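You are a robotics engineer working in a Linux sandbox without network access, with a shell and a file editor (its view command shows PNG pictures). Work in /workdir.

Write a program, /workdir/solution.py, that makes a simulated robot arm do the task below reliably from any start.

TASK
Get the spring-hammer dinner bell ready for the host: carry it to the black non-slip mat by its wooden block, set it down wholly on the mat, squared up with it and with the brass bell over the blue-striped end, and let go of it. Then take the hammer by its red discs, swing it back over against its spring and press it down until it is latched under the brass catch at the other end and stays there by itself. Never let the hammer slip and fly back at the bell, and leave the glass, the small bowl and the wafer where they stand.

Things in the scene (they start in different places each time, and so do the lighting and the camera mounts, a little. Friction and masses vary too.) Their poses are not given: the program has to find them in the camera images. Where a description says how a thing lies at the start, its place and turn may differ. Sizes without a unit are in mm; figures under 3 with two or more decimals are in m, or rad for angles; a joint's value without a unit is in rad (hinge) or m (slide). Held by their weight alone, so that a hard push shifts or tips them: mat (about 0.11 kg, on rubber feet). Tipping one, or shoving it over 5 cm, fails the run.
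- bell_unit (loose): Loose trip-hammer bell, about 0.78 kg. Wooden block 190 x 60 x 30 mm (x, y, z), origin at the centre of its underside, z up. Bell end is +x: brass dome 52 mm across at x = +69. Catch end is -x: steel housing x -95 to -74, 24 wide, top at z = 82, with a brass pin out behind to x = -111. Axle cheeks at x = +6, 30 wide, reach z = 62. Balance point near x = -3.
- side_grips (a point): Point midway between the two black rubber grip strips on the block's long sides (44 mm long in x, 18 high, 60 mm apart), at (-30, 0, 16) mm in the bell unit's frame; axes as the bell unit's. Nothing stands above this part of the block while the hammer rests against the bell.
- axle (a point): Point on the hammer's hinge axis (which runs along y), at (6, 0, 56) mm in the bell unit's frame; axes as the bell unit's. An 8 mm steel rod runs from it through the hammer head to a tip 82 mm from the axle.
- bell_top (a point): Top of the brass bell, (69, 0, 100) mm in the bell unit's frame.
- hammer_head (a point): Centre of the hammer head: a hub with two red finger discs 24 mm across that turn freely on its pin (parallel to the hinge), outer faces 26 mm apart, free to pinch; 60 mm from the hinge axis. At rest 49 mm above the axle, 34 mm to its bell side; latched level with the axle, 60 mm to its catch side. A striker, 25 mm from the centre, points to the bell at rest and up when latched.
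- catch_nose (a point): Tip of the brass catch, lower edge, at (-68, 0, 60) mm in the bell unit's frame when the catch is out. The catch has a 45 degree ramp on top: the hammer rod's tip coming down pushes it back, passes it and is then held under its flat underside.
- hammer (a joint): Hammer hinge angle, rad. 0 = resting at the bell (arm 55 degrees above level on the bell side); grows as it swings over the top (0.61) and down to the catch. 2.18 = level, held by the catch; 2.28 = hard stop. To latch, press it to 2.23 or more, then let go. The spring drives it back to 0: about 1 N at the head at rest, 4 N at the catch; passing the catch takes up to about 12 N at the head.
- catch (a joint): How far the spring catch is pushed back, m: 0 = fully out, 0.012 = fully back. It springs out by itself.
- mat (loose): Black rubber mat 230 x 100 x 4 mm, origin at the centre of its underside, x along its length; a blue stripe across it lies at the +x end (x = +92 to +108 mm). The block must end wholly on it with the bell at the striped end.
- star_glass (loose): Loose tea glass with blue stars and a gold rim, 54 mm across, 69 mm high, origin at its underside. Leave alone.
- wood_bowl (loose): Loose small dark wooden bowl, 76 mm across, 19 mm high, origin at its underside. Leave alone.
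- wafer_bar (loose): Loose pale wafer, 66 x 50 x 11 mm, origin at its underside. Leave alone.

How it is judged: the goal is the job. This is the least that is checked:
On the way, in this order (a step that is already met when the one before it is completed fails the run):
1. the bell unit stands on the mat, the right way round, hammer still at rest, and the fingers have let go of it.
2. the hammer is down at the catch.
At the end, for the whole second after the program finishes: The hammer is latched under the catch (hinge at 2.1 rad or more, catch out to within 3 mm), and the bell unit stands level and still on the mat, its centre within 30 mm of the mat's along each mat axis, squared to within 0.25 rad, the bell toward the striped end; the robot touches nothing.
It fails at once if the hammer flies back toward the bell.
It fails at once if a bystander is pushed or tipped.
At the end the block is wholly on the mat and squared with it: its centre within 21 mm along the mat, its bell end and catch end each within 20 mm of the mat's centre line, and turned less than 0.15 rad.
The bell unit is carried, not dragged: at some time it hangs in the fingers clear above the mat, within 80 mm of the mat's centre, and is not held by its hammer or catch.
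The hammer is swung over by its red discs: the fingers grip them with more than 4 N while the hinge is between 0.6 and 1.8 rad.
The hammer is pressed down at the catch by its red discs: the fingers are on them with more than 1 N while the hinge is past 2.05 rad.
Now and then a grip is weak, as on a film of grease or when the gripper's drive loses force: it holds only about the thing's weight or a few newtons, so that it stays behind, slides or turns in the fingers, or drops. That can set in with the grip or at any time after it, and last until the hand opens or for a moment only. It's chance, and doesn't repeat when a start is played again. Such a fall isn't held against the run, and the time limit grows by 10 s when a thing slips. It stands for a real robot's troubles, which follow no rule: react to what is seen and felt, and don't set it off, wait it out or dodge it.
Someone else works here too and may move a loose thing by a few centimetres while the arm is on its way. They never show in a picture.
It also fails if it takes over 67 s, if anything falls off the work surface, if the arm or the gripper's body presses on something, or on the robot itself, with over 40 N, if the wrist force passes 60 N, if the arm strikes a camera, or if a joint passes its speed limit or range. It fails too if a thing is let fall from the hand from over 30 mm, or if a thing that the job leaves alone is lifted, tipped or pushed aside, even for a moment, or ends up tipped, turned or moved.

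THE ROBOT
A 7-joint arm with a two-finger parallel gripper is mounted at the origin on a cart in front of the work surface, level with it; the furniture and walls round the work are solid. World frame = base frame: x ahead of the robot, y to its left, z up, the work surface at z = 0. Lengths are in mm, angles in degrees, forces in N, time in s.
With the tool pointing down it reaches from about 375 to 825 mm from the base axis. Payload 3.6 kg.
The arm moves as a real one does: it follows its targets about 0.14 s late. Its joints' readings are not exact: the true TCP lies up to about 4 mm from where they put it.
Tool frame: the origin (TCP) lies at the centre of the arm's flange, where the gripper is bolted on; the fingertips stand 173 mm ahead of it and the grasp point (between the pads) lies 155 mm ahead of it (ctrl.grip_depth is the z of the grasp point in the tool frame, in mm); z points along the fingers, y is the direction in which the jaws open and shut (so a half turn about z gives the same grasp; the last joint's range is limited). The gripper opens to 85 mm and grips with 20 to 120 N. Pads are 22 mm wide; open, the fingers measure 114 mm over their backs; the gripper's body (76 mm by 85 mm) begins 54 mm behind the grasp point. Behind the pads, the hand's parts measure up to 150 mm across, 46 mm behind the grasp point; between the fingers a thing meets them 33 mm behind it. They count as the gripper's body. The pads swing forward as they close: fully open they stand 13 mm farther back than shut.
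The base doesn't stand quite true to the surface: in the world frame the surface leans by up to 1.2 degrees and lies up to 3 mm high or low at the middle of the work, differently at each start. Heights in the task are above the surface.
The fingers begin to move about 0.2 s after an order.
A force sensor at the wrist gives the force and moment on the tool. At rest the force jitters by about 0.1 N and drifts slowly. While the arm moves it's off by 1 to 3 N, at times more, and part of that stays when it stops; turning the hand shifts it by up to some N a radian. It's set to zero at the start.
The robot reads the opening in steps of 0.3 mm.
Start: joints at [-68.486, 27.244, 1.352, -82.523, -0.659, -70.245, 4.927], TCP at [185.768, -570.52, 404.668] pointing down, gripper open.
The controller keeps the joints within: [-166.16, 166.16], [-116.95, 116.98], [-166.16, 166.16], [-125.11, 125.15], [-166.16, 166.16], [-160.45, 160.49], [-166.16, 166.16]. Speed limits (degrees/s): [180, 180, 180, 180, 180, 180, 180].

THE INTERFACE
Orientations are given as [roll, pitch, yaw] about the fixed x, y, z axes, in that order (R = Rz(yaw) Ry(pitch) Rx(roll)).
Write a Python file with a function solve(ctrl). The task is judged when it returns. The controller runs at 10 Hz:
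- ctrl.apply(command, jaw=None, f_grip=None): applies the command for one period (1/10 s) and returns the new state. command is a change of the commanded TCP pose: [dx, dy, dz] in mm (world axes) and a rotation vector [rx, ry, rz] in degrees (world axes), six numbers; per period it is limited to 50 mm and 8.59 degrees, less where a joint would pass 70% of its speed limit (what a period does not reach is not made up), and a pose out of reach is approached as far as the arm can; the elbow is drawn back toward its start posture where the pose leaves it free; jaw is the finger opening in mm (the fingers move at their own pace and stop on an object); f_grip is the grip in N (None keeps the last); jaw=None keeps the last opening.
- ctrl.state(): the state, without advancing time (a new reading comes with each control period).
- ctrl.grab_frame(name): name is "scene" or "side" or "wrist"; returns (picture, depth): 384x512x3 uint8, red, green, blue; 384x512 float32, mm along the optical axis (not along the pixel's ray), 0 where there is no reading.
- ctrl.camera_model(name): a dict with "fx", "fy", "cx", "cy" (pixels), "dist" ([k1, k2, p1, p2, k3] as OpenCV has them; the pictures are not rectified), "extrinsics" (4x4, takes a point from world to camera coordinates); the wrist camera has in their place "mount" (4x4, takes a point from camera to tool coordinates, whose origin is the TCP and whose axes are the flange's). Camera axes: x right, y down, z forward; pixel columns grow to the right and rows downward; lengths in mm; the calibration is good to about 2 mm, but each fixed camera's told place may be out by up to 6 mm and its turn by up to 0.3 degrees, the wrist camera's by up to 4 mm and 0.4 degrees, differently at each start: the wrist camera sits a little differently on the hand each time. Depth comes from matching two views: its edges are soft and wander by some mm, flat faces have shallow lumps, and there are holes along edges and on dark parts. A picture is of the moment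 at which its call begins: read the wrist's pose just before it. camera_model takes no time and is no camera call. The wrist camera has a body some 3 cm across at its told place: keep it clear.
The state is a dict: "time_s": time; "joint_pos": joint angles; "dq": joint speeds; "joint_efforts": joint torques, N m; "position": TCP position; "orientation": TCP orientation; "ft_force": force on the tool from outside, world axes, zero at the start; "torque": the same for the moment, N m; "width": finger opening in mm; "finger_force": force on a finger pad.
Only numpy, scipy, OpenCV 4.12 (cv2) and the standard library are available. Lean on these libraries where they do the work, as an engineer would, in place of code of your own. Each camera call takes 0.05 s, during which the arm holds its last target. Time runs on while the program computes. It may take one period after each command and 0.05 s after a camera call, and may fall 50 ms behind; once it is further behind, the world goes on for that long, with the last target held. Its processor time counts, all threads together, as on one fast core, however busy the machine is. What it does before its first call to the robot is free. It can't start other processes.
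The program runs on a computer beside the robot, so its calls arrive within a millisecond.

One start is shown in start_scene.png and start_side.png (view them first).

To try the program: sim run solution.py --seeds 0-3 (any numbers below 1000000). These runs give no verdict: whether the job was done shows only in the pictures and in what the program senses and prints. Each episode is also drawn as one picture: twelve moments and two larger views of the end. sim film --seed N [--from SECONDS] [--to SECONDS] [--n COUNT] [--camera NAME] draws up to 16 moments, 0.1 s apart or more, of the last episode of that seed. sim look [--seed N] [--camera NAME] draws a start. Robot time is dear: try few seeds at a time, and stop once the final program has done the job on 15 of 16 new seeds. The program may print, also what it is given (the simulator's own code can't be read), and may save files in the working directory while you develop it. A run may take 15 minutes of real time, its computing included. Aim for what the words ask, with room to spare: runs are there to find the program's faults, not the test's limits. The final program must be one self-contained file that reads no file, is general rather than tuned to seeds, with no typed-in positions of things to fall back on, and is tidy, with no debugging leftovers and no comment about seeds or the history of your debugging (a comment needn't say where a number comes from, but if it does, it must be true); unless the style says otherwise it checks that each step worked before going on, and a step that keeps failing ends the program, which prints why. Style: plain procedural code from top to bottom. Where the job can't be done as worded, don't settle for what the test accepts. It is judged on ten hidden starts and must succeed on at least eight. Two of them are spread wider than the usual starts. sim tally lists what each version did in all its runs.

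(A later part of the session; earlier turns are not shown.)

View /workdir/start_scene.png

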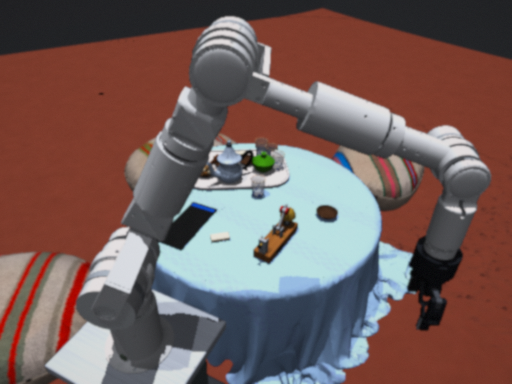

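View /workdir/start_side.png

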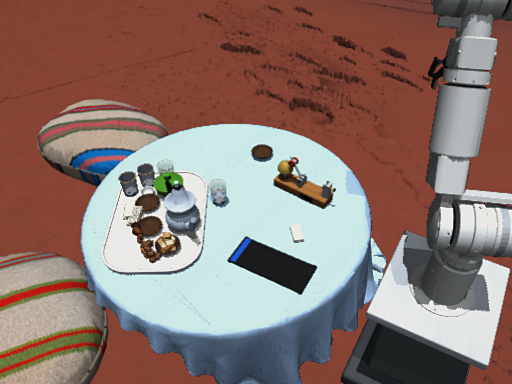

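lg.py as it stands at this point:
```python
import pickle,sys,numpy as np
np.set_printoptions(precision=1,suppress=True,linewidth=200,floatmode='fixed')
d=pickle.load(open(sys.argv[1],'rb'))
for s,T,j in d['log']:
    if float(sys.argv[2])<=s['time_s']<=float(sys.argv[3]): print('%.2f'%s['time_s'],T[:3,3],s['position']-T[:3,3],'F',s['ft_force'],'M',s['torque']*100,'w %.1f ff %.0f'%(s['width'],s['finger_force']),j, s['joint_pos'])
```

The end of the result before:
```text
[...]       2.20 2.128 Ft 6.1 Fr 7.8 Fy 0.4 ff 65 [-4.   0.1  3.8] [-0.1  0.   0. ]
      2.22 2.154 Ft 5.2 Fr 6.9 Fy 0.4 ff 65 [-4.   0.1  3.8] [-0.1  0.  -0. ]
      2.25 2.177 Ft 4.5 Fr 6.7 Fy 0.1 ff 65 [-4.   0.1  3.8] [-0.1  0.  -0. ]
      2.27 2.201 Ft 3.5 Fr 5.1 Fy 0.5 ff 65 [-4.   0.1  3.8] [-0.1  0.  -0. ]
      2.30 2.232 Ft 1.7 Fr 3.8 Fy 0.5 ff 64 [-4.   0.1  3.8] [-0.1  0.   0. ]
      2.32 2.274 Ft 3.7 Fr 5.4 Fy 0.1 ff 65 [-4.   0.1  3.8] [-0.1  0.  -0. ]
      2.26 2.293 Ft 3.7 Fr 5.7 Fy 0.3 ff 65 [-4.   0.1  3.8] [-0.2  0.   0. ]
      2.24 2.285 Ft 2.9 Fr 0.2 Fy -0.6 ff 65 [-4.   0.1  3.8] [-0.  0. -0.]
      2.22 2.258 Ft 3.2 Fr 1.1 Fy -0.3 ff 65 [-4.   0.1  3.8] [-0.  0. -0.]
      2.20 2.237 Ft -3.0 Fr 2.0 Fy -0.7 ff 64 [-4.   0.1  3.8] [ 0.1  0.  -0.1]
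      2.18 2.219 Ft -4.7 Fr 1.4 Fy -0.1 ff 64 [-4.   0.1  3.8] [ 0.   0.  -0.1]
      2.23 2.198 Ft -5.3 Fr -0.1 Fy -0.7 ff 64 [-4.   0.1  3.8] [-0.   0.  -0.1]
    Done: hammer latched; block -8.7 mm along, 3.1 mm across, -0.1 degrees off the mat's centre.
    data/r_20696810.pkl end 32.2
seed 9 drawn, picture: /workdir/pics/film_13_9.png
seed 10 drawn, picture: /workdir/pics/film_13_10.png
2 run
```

```bash
cd /workdir; python3 lg.py data/r_20696810.pkl 21.3 30.5 | cut -c1-190; python3 lg.py data/r_20696810.pkl 7.5 17 | cut -c1-120 | awk 'NR<22 || NR>50'
```

```text
21.30 [ 494.3 -153.2  266.1] [0.0 0.0 0.1] F [ 0.1 -0.3 -0.0] M [ -1.6 -12.5   0.4] w 52.0 ff 0 None [ -10.6   30.7   -2.3 -100.8    1.8  -59.2   -3.4]
21.40 [ 494.3 -153.2  266.1] [0.0 0.0 0.0] F [ 0.1 -0.3 -0.3] M [ -1.6 -13.0   0.5] w 52.0 ff 0 None [ -10.6   30.7   -2.3 -100.8    1.8  -59.2   -3.4]
21.50 [ 494.3 -153.2  266.1] [ 0.0  0.1 -0.0] F [ 0.3 -0.3 -0.1] M [ -1.7 -13.0   1.0] w 52.0 ff 0 None [ -10.7   30.7   -2.3 -100.8    1.8  -59.2   -3.4]
21.60 [ 494.3 -153.2  266.1] [ 0.0  0.1 -0.1] F [ 0.1 -0.4 -0.0] M [ -2.1 -12.7   0.9] w 52.0 ff 0 None [ -10.7   30.7   -2.2 -100.8    1.8  -59.2   -3.4]
21.70 [ 494.3 -153.2  266.1] [ 0.0  0.1 -0.2] F [ 0.1 -0.3 -0.3] M [ -1.2 -13.0   1.1] w 52.0 ff 0 0.0 [ -10.7   30.7   -2.2 -100.8    1.8  -59.2   -3.3]
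21.80 [ 494.3 -153.2  266.1] [-0.0  0.2 -0.2] F [ 0.2 -0.4 -0.0] M [ -1.3 -12.7   1.0] w 52.0 ff 0 0.0 [ -10.7   30.7   -2.2 -100.8    1.8  -59.2   -3.3]
21.90 [ 494.3 -153.2  266.1] [-0.0  0.1 -0.3] F [ 0.2 -0.5 -0.1] M [ -2.0 -12.9   1.1] w 38.9 ff 0 0.0 [ -10.7   30.7   -2.2 -100.8    1.8  -59.2   -3.3]
22.00 [ 494.3 -153.2  266.1] [ 0.1 -0.1 -0.2] F [-0.9 -1.6  1.3] M [-12.5  13.1   3.0] w 25.5 ff 30 0.0 [ -10.8   30.7   -2.1 -100.8    1.7  -59.2   -3.3]
22.10 [ 494.3 -153.2  266.1] [ 0.1 -0.2 -0.2] F [ 0.2 -0.7  4.1] M [-6.0 -3.0  2.5] w 24.9 ff 65 0.0 [ -10.8   30.7   -2.1 -100.8    1.7  -59.2   -3.3]
22.20 [ 494.3 -153.2  266.2] [ 0.1 -0.1 -0.3] F [-0.0 -0.8  4.2] M [-4.6  3.1  1.5] w 24.9 ff 65 0.0 [ -10.8   30.7   -2.1 -100.8    1.7  -59.2   -3.3]
22.30 [ 494.3 -153.2  266.3] [ 0.1 -0.1 -0.4] F [-0.2 -0.9  4.7] M [-4.9  8.4  1.6] w 24.9 ff 65 0.0 [ -10.8   30.7   -2.1 -100.8    1.7  -59.2   -3.3]
22.40 [ 494.3 -153.2  266.4] [ 0.2 -0.1 -0.5] F [-0.4 -0.8  4.6] M [-4.8 11.8  2.6] w 24.9 ff 65 0.0 [ -10.8   30.7   -2.1 -100.8    1.7  -59.2   -3.2]
22.50 [ 494.0 -153.1  266.6] [ 0.5 -0.2 -0.8] F [-0.0 -0.8  5.6] M [-6.4  8.4  2.4] w 24.9 ff 65 None [ -10.8   30.7   -2.0 -100.9    1.7  -59.2   -3.2]
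22.65 [ 493.1 -152.9  267.4] [ 1.4 -0.3 -1.6] F [ 1.9 -1.1  7.6] M [ -8.0 -17.4   0.6] w 24.9 ff 65 None [ -10.8   30.7   -2.0 -100.9    1.6  -59.2   -3.2]
22.80 [ 491.4 -152.6  268.6] [ 2.6 -0.5 -2.5] F [ 4.9 -2.1  3.7] M [-28.7 -79.4   1.1] w 24.9 ff 65 None [ -10.8   30.6   -2.0 -100.9    1.6  -59.1   -3.2]
22.95 [ 489.1 -152.2  270.2] [ 3.0 -0.5 -2.7] F [ 3.6 -2.1  2.8] M [-34.9 -63.1   3.5] w 24.9 ff 65 None [ -10.9   30.3   -2.0 -101.2    1.6  -59.1   -3.2]
23.10 [ 486.0 -151.7  271.9] [ 3.3 -0.7 -2.7] F [ 2.8 -2.1  1.2] M [-29.9 -50.7   3.8] w 24.9 ff 64 None [ -10.9   29.9   -2.0 -101.5    1.6  -59.2   -3.2]
23.25 [ 482.2 -151.0  273.7] [ 3.7 -1.1 -2.5] F [ 2.2 -1.0 -0.4] M [ -2.2 -46.2   0.5] w 24.9 ff 64 None [ -10.9   29.5   -2.1 -102.0    1.6  -59.3   -3.3]
23.40 [ 477.7 -150.2  275.4] [ 4.3 -1.0 -2.3] F [ 1.3 -1.2 -2.2] M [-16.3 -38.2   1.7] w 24.9 ff 64 None [ -10.7   29.0   -2.2 -102.5    1.7  -59.3   -3.4]
23.55 [ 472.6 -149.3  276.7] [ 4.8 -1.1 -1.9] F [ 1.2 -1.5 -3.5] M [-22.5 -36.9   4.6] w 24.9 ff 64 None [ -10.7   28.5   -2.4 -103.1    1.7  -59.2   -3.4]
23.70 [ 466.9 -148.2  277.7] [ 5.7 -1.0 -1.4] F [ 1.7 -0.4 -4.6] M [-18.3 -44.1   7.2] w 24.9 ff 64 None [ -10.5   28.0   -2.5 -103.8    1.8  -59.0   -3.7]
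23.85 [ 460.7 -147.1  278.0] [ 6.5 -1.2 -0.5] F [ 1.7 -1.0 -4.0] M [-25.6 -50.2   7.7] w 24.9 ff 64 None [ -10.4   27.4   -2.7 -104.6    1.8  -58.7   -3.7]
24.00 [ 454.2 -145.9  277.7] [ 6.9 -1.2  0.3] F [ 2.2 -0.9 -4.2] M [-14.6 -55.9   2.0] w 24.9 ff 64 None [ -10.3   26.8   -2.8 -105.5    1.9  -58.3   -3.7]
24.15 [ 447.7 -144.7  276.5] [ 7.1 -1.1  1.1] F [ 2.1 -0.9 -3.6] M [-10.7 -54.1  -0.8] w 24.9 ff 64 None [ -10.2   26.3   -3.0 -106.5    2.0  -57.9   -3.6]
24.30 [ 441.2 -143.4  274.6] [ 7.4 -1.3  2.8] F [3.1 0.1 8.6] M [ 27.1 -26.6  -9.8] w 24.9 ff 65 None [ -10.1   25.8   -3.2 -107.5    2.0  -57.3   -3.8]
24.45 [ 434.8 -142.2  272.1] [ 6.6 -1.1  4.3] F [ 0.3  1.3 15.2] M [42.2 31.4 -9.7] w 24.9 ff 66 None [  -9.9   25.3   -3.4 -108.6    2.1  -57.0   -3.9]
24.60 [ 428.9 -141.1  269.1] [ 5.6 -1.1  5.4] F [-3.1  2.8 22.7] M [ 76.8 120.2 -11.3] w 24.9 ff 67 None [  -9.8   24.9   -3.5 -109.6    2.2  -56.4   -4.0]
24.75 [ 423.5 -140.0  265.6] [ 4.1 -1.0  5.9] F [-6.8  3.2 24.5] M [ 95.7 202.4  -8.4] w 24.9 ff 67 None [  -9.7   24.7   -3.7 -110.8    2.2  -55.8   -4.1]
24.90 [ 418.6 -139.0  261.8] [ 2.6 -0.8  5.9] F [-10.0   3.9  22.9] M [ 98.9 249.3  -5.5] w 24.9 ff 67 None [  -9.6   24.5   -3.9 -111.8    2.3  -55.1   -4.2]
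25.05 [ 414.3 -138.1  257.9] [ 1.4 -0.7  5.5] F [-11.3   3.7  20.0] M [ 90.8 260.0  -2.7] w 24.9 ff 67 None [  -9.5   24.5   -4.0 -112.8    2.4  -54.2   -4.4]
25.20 [ 410.7 -137.4  254.0] [ 0.5 -0.6  5.5] F [-11.8   3.1  15.6] M [ 75.2 238.5  -1.5] w 24.9 ff 66 None [  -9.4   24.5   -4.1 -113.6    2.5  -53.4   -4.4]
25.35 [ 407.9 -136.8  250.2] [-0.1 -0.5  5.9] F [-10.3   2.5  12.5] M [ 60.7 212.8  -1.2] w 24.9 ff 66 None [  -9.4   24.5   -4.2 -114.4    2.6  -52.5   -4.5]
25.50 [ 405.6 -136.3  246.7] [-0.6 -0.4  6.6] F [-9.4  1.9 11.8] M [ 51.2 194.7  -1.3] w 24.9 ff 66 None [  -9.3   24.5   -4.3 -115.0    2.6  -51.7   -4.6]
25.65 [ 403.9 -136.0  243.7] [-1.2 -0.3  6.3] F [-8.1  2.0  8.9] M [ 43.7 161.1  -0.1] w 24.9 ff 65 None [  -9.3   24.7   -4.3 -115.5    2.7  -51.0   -4.7]
25.80 [ 402.6 -135.7  241.2] [-1.4 -0.3  5.7] F [-7.8  1.5  8.3] M [ 37.9 149.9   0.5] w 24.9 ff 65 None [  -9.3   24.8   -4.4 -115.9    2.8  -50.4   -4.8]
25.95 [ 401.7 -135.5  239.4] [-1.8 -0.2  4.9] F [-7.4  1.6  7.3] M [ 37.0 146.9  -0.1] w 24.9 ff 65 None [  -9.3   25.0   -4.4 -116.2    2.8  -50.0   -4.8]
26.10 [ 401.1 -135.4  238.4] [-2.2 -0.1  4.1] F [-7.1  1.4  6.7] M [ 33.7 140.2   0.5] w 24.9 ff 65 None [  -9.2   25.1   -4.4 -116.4    2.9  -49.6   -4.9]
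26.25 [ 400.8 -135.3  238.0] [-2.4 -0.1  3.3] F [-7.0  1.2  6.3] M [ 31.7 134.3   0.1] w 24.9 ff 65 None [  -9.2   25.2   -4.5 -116.5    2.9  -49.4   -4.9]
26.40 [ 400.2 -135.2  236.7] [-2.1 -0.2  4.0] F [-6.7  1.2  6.2] M [ 30.3 129.6   0.4] w 24.9 ff 65 None [  -9.2   25.2   -4.5 -116.6    2.9  -49.3   -4.9]
26.55 [ 399.7 -135.1  235.2] [-2.2 -0.1  4.3] F [-6.2  1.3  6.1] M [ 28.1 125.9   0.6] w 24.9 ff 65 None [  -9.2   25.3   -4.5 -116.7    3.0  -49.0   -5.0]
26.70 [ 399.2 -135.0  233.8] [-2.2 -0.2  4.3] F [-6.6  0.9  6.0] M [ 28.2 125.5   0.6] w 24.9 ff 65 None [  -9.1   25.4   -4.6 -116.8    3.0  -48.8   -5.0]
26.85 [ 398.7 -134.8  232.4] [-2.2 -0.2  4.2] F [-6.8  1.1  5.3] M [ 27.2 124.3  -0.1] w 24.9 ff 65 None [  -9.1   25.6   -4.6 -117.0    3.0  -48.6   -5.1]
27.00 [ 398.3 -134.8  231.0] [-2.3 -0.2  4.2] F [-6.7  1.3  5.3] M [ 27.4 122.3   0.2] w 24.9 ff 65 None [  -9.1   25.7   -4.6 -117.1    3.1  -48.3   -5.1]
27.15 [ 398.0 -134.7  229.5] [-2.4 -0.2  4.3] F [-6.5  1.2  5.6] M [ 26.0 123.0   0.5] w 24.9 ff 65 None [  -9.1   25.8   -4.6 -117.2    3.1  -48.1   -5.1]
27.30 [ 397.8 -134.6  228.0] [-2.5 -0.1  4.3] F [-6.5  1.3  5.3] M [ 26.1 120.4   0.3] w 24.9 ff 65 None [  -9.1   25.9   -4.6 -117.3    3.2  -47.9   -5.2]
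27.45 [ 397.7 -134.6  226.6] [-2.4 -0.2  4.3] F [-6.0  1.1  4.8] M [ 23.0 108.4  -0.8] w 24.9 ff 65 None [  -9.1   26.1   -4.7 -117.4    3.2  -47.6   -5.2]
27.60 [ 397.5 -134.5  225.1] [-2.3 -0.2  4.4] F [-6.1  1.5  8.0] M [ 31.9 125.4   0.4] w 24.9 ff 65 None [  -9.0   26.2   -4.7 -117.4    3.2  -47.4   -5.2]
27.75 [ 397.4 -134.5  223.6] [-2.4 -0.2  4.6] F [-6.5  1.2  8.7] M [ 33.4 133.9   0.7] w 24.9 ff 65 None [  -9.0   26.4   -4.7 -117.5    3.3  -47.2   -5.3]
27.90 [ 397.3 -134.4  222.1] [-2.6 -0.2  4.6] F [-7.1  1.6  9.7] M [ 36.5 142.9   0.4] w 24.9 ff 65 None [  -9.0   26.5   -4.7 -117.6    3.3  -47.0   -5.3]
28.05 [ 397.3 -134.4  220.6] [-2.7 -0.1  4.4] F [-7.0  1.3  6.5] M [ 31.3 135.3   1.2] w 24.9 ff 65 None [  -9.0   26.7   -4.7 -117.7    3.3  -46.8   -5.3]
28.20 [ 397.4 -134.4  219.2] [-2.7 -0.2  4.3] F [-6.4  1.1  5.4] M [ 25.7 111.9   0.5] w 24.9 ff 65 None [  -9.0   26.9   -4.7 -117.7    3.4  -46.5   -5.4]
28.35 [ 397.4 -134.4  217.7] [-2.7 -0.1  4.3] F [-6.3  0.9  4.5] M [ 22.3 116.4   0.7] w 24.9 ff 65 None [  -9.0   27.0   -4.7 -117.8    3.4  -46.3   -5.4]
28.50 [ 397.6 -134.4  216.2] [-2.5 -0.2  4.3] F [-4.8  1.1  3.4] M [19.8 91.6 -0.3] w 24.9 ff 65 None [  -9.0   27.2   -4.7 -117.8    3.4  -46.0   -5.4]
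28.65 [ 397.7 -134.4  214.7] [-1.9 -0.2  3.9] F [-3.5  0.8  1.5] M [ 9.8 37.1 -2.2] w 24.9 ff 64 None [  -9.0   27.4   -4.7 -117.8    3.5  -45.6   -5.5]
28.80 [ 397.9 -134.4  213.2] [-1.7 -0.2  2.9] F [-5.4  0.8  3.1] M [19.6 98.6 -1.6] w 24.9 ff 65 None [  -9.0   27.8   -4.7 -117.8    3.5  -45.4   -5.5]
28.95 [ 397.5 -134.4  217.4] [-1.0 -0.3 -2.5] F [-5.7  1.0  3.0] M [22.9 96.0 -1.6] w 24.9 ff 65 None [  -9.0   27.9   -4.7 -117.8    3.5  -45.2   -5.5]
29.10 [ 397.5 -134.4  218.4] [-1.1 -0.2 -3.1] F [-0.4 -0.9  2.8] M [-6.2 11.1 -2.6] w 24.9 ff 65 None [  -8.9   27.9   -4.8 -117.8    3.5  -45.3   -5.5]
29.25 [ 397.3 -134.4  219.5] [-1.0 -0.2 -2.5] F [-1.1 -0.5  3.1] M [-8.2 16.6 -2.5] w 24.9 ff 65 None [  -8.9   27.7   -4.8 -117.7    3.5  -45.6   -5.6]
29.40 [ 397.3 -134.4  220.6] [-0.9 -0.2 -2.2] F [-1.8 -0.7 -3.1] M [-14.5  11.3  -3.4] w 24.9 ff 64 None [  -8.9   27.5   -4.8 -117.7    3.5  -45.7   -5.6]
29.55 [ 397.2 -134.4  221.8] [ 0.1 -0.2 -2.1] F [-1.1 -0.2 -4.8] M [-13.8 -12.3  -4.3] w 24.9 ff 64 None [  -8.8   27.4   -4.9 -117.6    3.5  -45.7   -5.6]
29.70 [ 397.3 -134.4  219.1] [ 0.4 -0.1  1.9] F [ 0.2 -1.0 -5.4] M [-23.0 -33.3  -6.6] w 24.9 ff 64 None [  -8.8   27.3   -4.9 -117.5    3.5  -45.8   -5.6]
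29.85 [ 397.3 -134.4  219.1] [ 0.4 -0.1  1.9] F [-0.8 -0.8 -5.0] M [-18.1 -11.3  -7.3] w 24.9 ff 64 52.0 [  -8.8   27.3   -4.9 -117.5    3.5  -45.8   -5.6]
29.95 [ 397.3 -134.4  219.1] [ 0.3 -0.4  1.9] F [-2.0  0.0 -4.2] M [-8.0  6.6 -3.5] w 24.9 ff 64 52.0 [  -8.8   27.3   -4.9 -117.5    3.5  -45.8   -5.6]
30.05 [ 397.3 -134.4  219.1] [ 0.7 -0.2  1.8] F [ 0.5 -0.5  0.2] M [ -2.1 -15.7   0.1] w 38.1 ff 0 52.0 [  -8.8   27.3   -4.9 -117.5    3.5  -45.7   -5.7]
30.15 [ 397.3 -134.4  219.1] [0.9 0.6 1.3] F [ 0.2 -0.3 -0.6] M [ -1.1 -12.8   0.8] w 51.5 ff 0 52.0 [  -8.6   27.4   -4.9 -117.5    3.5  -45.7   -5.7]
30.25 [ 397.3 -134.4  221.7] [ 1.1  1.4 -1.5] F [ 0.6 -0.1 -0.4] M [ -0.0 -13.9   1.1] w 52.0 ff 0 None [  -8.5   27.4   -4.9 -117.5    3.5  -45.7   -5.7]
30.35 [ 397.3 -134.4  229.1] [ 0.2  1.1 -8.6] F [ 0.2 -0.5 -1.2] M [ -0.9 -14.0   1.0] w 52.0 ff 0 None [  -8.5   27.4   -5.0 -117.5    3.5  -46.0   -5.7]
30.45 [ 397.3 -134.4  240.5] [ -0.5   0.8 -14.8] F [-0.1 -0.5 -1.1] M [ -1.2 -13.5   0.7] w 52.0 ff 0 None [  -8.5   26.8   -5.1 -117.3    3.5  -47.0   -5.6]
7.55 [456.3 232.3 192.7] [0.1 0.1 8.0] F [-0.1 -0.3  0.4] M [ 0.9 -1.5  0.2] w 85.0 ff 0 None [  29.7   32.7    2.9 -109
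7.70 [456.3 232.3 187.1] [0.1 0.0 6.3] F [ 0.3 -0.4  0.3] M [-0.2 -1.8  0.6] w 85.0 ff 0 None [  29.9   33.4    2.6 -109
7.85 [456.2 232.3 183.6] [0.1 0.0 4.2] F [ 0.2 -0.1  0.1] M [ 0.1 -1.3  0.2] w 85.0 ff 0 None [  30.0   34.0    2.4 -109
8.00 [456.2 232.3 182.4] [0.0 0.0 1.8] F [-0.1 -0.5 -0.1] M [-0.4 -1.3  0.8] w 85.0 ff 0 None [  30.2   34.4    2.2 -109
8.15 [456.2 232.3 182.4] [-0.1 -0.0  0.3] F [ 0.0  0.3 -0.0] M [-0.3 -1.1 -0.3] w 85.0 ff 0 None [  30.3   34.6    2.0 -
8.30 [456.2 232.3 182.4] [-0.4 -0.2 -0.1] F [0.2 0.1 0.2] M [ 0.0 -0.8  0.5] w 85.0 ff 0 None [  30.4   34.6    1.9 -109
8.40 [456.2 232.3 182.4] [-0.6 -0.4 -0.3] F [ 0.2 -0.1  0.2] M [-0.1 -0.9  0.2] w 85.0 ff 0 None [  30.5   34.7    1.7 -
8.50 [456.2 232.3 182.4] [-0.9 -0.5 -0.5] F [ 0.3 -0.2 -0.2] M [ 0.1 -0.4  0.2] w 85.0 ff 0 None [  30.7   34.7    1.6 -
8.60 [456.2 232.3 182.4] [-1.0 -0.6 -0.6] F [-0.0 -0.1  0.1] M [-0.6  0.5  0.5] w 85.0 ff 0 None [  30.8   34.7    1.4 -
8.70 [456.2 232.3 182.4] [-0.6 -0.4 -0.4] F [-0.0 -0.1  0.0] M [ 0.5 -1.2 -0.1] w 85.0 ff 0 None [  30.9   34.8    1.3 -
8.80 [456.2 232.3 182.4] [-0.3 -0.2 -0.2] F [-0.2 -0.4 -0.3] M [ 0.2 -2.4  0.2] w 85.0 ff 0 None [  31.0   34.8    1.1 -
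8.90 [456.2 232.3 182.4] [-0.1 -0.1 -0.1] F [-0.1 -0.2 -0.1] M [ 0.9 -1.9  0.7] w 85.0 ff 0 None [  31.1   34.8    1.0 -
9.00 [456.2 232.3 182.4] [-0.1 -0.0 -0.1] F [-0.1 -0.1 -0.1] M [-0.4 -1.7  0.7] w 85.0 ff 0 0.0 [  31.2   34.8    0.8 -1
9.10 [456.2 232.3 182.4] [-0.0 -0.0 -0.1] F [-0.2 -0.4 -0.1] M [ 0.7 -1.1  0.9] w 85.0 ff 0 0.0 [  31.3   34.9    0.7 -1
9.20 [456.2 232.3 182.4] [-0.0 -0.0 -0.0] F [ 0.0 -0.2 -0.1] M [ 0.5 -1.9  1.1] w 72.9 ff 0 0.0 [  31.4   34.9    0.6 -1
9.30 [456.2 232.3 182.4] [ 0.0 -0.0  0.2] F [-4.3 -0.7 10.1] M [-22.3  95.6   0.1] w 59.5 ff 24 0.0 [  31.5   34.9    0.
9.40 [456.2 232.3 182.6] [0.3 0.2 0.5] F [-0.2 -0.0  7.7] M [-13.5  18.3  -4.9] w 58.2 ff 99 0.0 [  31.6   34.9    0.3 -
9.50 [456.2 232.3 182.7] [0.3 0.1 0.4] F [0.8 0.2 3.1] M [-8.7 -1.8 -3.8] w 58.2 ff 98 0.0 [  31.7   34.9    0.2 -109.3 
9.60 [456.2 232.3 182.8] [0.2 0.1 0.3] F [0.7 0.3 3.8] M [-11.1   1.1  -4.6] w 58.2 ff 98 0.0 [  31.7   34.9    0.1 -109
9.70 [456.2 232.3 182.9] [0.2 0.1 0.2] F [0.7 0.3 4.2] M [-11.9   2.0  -4.8] w 58.2 ff 98 0.0 [  31.8   34.9   -0.0 -109
9.90 [456.1 232.1 186.9] [ 0.3  0.2 -3.8] F [1.0 0.2 2.8] M [-12.8  -4.4  -5.0] w 58.2 ff 98 None [  31.9   35.0   -0.1 
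14.45 [ 399.3 -137.4  192.4] [ 0.3 -0.2  4.1] F [-0.3 -0.4 -7.1] M [ 0.3 18.9  0.9] w 58.2 ff 98 None [ -11.4   27.7   -
14.60 [ 399.3 -137.4  192.4] [ 0.1 -0.2  0.7] F [ 0.2 -0.2 -7.4] M [ 0.7 17.5  0.8] w 58.2 ff 98 None [ -11.4   28.1   -
14.75 [ 399.3 -137.4  192.4] [ 0.1 -0.1  0.2] F [ 0.0  0.1 -6.9] M [ 0.4 16.4 -0.4] w 58.2 ff 98 None [ -11.3   28.2   -
14.90 [ 399.3 -137.4  191.7] [-0.1 -0.0  0.6] F [ 0.2  0.1 -7.1] M [ 0.4 17.8  1.1] w 58.2 ff 98 None [ -11.2   28.3   -
15.00 [ 399.3 -137.4  191.0] [-0.2  0.0  0.8] F [ 0.2 -0.0 -7.2] M [ 0.2 17.6  0.2] w 58.2 ff 98 None [ -11.1   28.3   -
15.10 [ 399.3 -137.4  190.3] [-0.3  0.1  0.8] F [ 0.4 -0.1 -7.2] M [ 0.0 17.4  0.7] w 58.2 ff 98 None [ -11.0   28.4   -
15.20 [ 399.3 -137.4  189.6] [-0.4  0.1  0.8] F [ 0.1  0.1 -6.9] M [-0.0 17.1  1.5] w 58.2 ff 98 None [ -11.0   28.5   -
15.30 [ 399.3 -137.4  188.9] [-0.4  0.1  0.7] F [-0.1  0.0 -7.2] M [ 0.2 16.5  1.2] w 58.2 ff 98 None [ -10.9   28.7   -
15.40 [ 399.3 -137.4  188.2] [-0.5  0.1  0.7] F [ 0.1  0.0 -7.1] M [ 1.1 16.5  1.2] w 58.2 ff 98 None [ -10.8   28.8   -
15.50 [ 399.3 -137.4  187.5] [-0.5  0.1  0.7] F [ 0.2  0.1 -7.1] M [ 0.5 17.2  1.0] w 58.2 ff 98 None [ -10.8   28.9   -
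15.60 [ 399.3 -137.4  186.8] [-0.6  0.1  0.7] F [ 0.2 -0.2 -6.9] M [ 0.3 16.4  1.0] w 58.2 ff 98 None [ -10.7   29.0   -
15.70 [ 399.3 -137.4  186.1] [-0.6  0.2  0.7] F [ 0.0 -0.3 -6.9] M [ 0.8 16.5  1.3] w 58.2 ff 98 None [ -10.6   29.1   -
15.80 [ 399.3 -137.4  185.4] [-0.7  0.2  0.7] F [-0.1  0.0 -4.8] M [ 5.1 15.3  1.0] w 58.2 ff 98 None [ -10.6   29.2   -
15.90 [ 399.3 -137.4  184.7] [-0.6  0.1  1.2] F [-3.2  1.6  7.0] M [56.1 61.4  3.4] w 58.2 ff 99 None [ -10.5   29.2   -
16.00 [ 399.3 -137.4  185.8] [-0.6  0.1 -0.0] F [-4.2  2.3 11.2] M [73.5 84.1  4.2] w 58.2 ff 100 None [ -10.5   29.2   
16.10 [ 399.3 -137.4  185.8] [-0.7  0.1  0.0] F [-3.6  1.6  5.7] M [56.3 72.9  3.7] w 58.2 ff 99 85.0 [ -10.4   29.3   -
16.20 [ 399.3 -137.4  185.8] [-0.7  0.1  0.1] F [-3.3  1.1  1.6] M [41.9 69.4  3.3] w 58.2 ff 99 85.0 [ -10.3   29.3   -
16.30 [ 399.3 -137.4  185.8] [ 0.6 -0.3  0.3] F [ 0.5 -0.1 -0.4] M [-0.2 -3.2  0.3] w 71.0 ff 0 85.0 [ -10.3   29.3   -3
16.40 [ 399.3 -137.4  185.8] [ 0.7 -0.3  0.2] F [ 0.2 -0.2 -0.0] M [ 0.7 -1.1  1.3] w 83.9 ff 0 85.0 [ -10.2   29.3   -3
16.50 [ 399.3 -137.4  188.2] [ 0.4 -0.2 -2.1] F [ 0.5 -0.2 -0.2] M [ 0.4 -0.7  0.9] w 85.0 ff 0 None [ -10.2   29.3   -4
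16.60 [ 399.3 -137.4  195.3] [ 0.0 -0.1 -8.5] F [ 0.2  0.0 -0.8] M [ 1.0 -0.9  1.2] w 85.0 ff 0 None [ -10.1   29.3   -4
16.70 [ 399.3 -137.4  206.3] [ -0.2   0.1 -14.2] F [-0.1  0.2 -0.1] M [ 0.1 -1.6  0.7] w 85.0 ff 0 None [  -9.9   28.7  
16.80 [ 399.3 -137.4  220.6] [ -0.1   0.1 -18.2] F [ 0.7  1.0 -0.4] M [ 0.0 -1.9  1.1] w 85.0 ff 0 None [  -9.7   27.5  
16.90 [ 399.3 -137.4  236.8] [  0.0   0.1 -21.0] F [ 0.0 -0.4 -0.4] M [ 0.5 -2.4  0.3] w 85.0 ff 0 None [  -9.4   26.0  
17.00 [ 399.3 -137.4  253.7] [  0.1   0.2 -22.6] F [ 0.4 -0.1 -1.2] M [ 0.4 -3.1  0.9] w 85.0 ff 0 None [  -9.1   24.3
```

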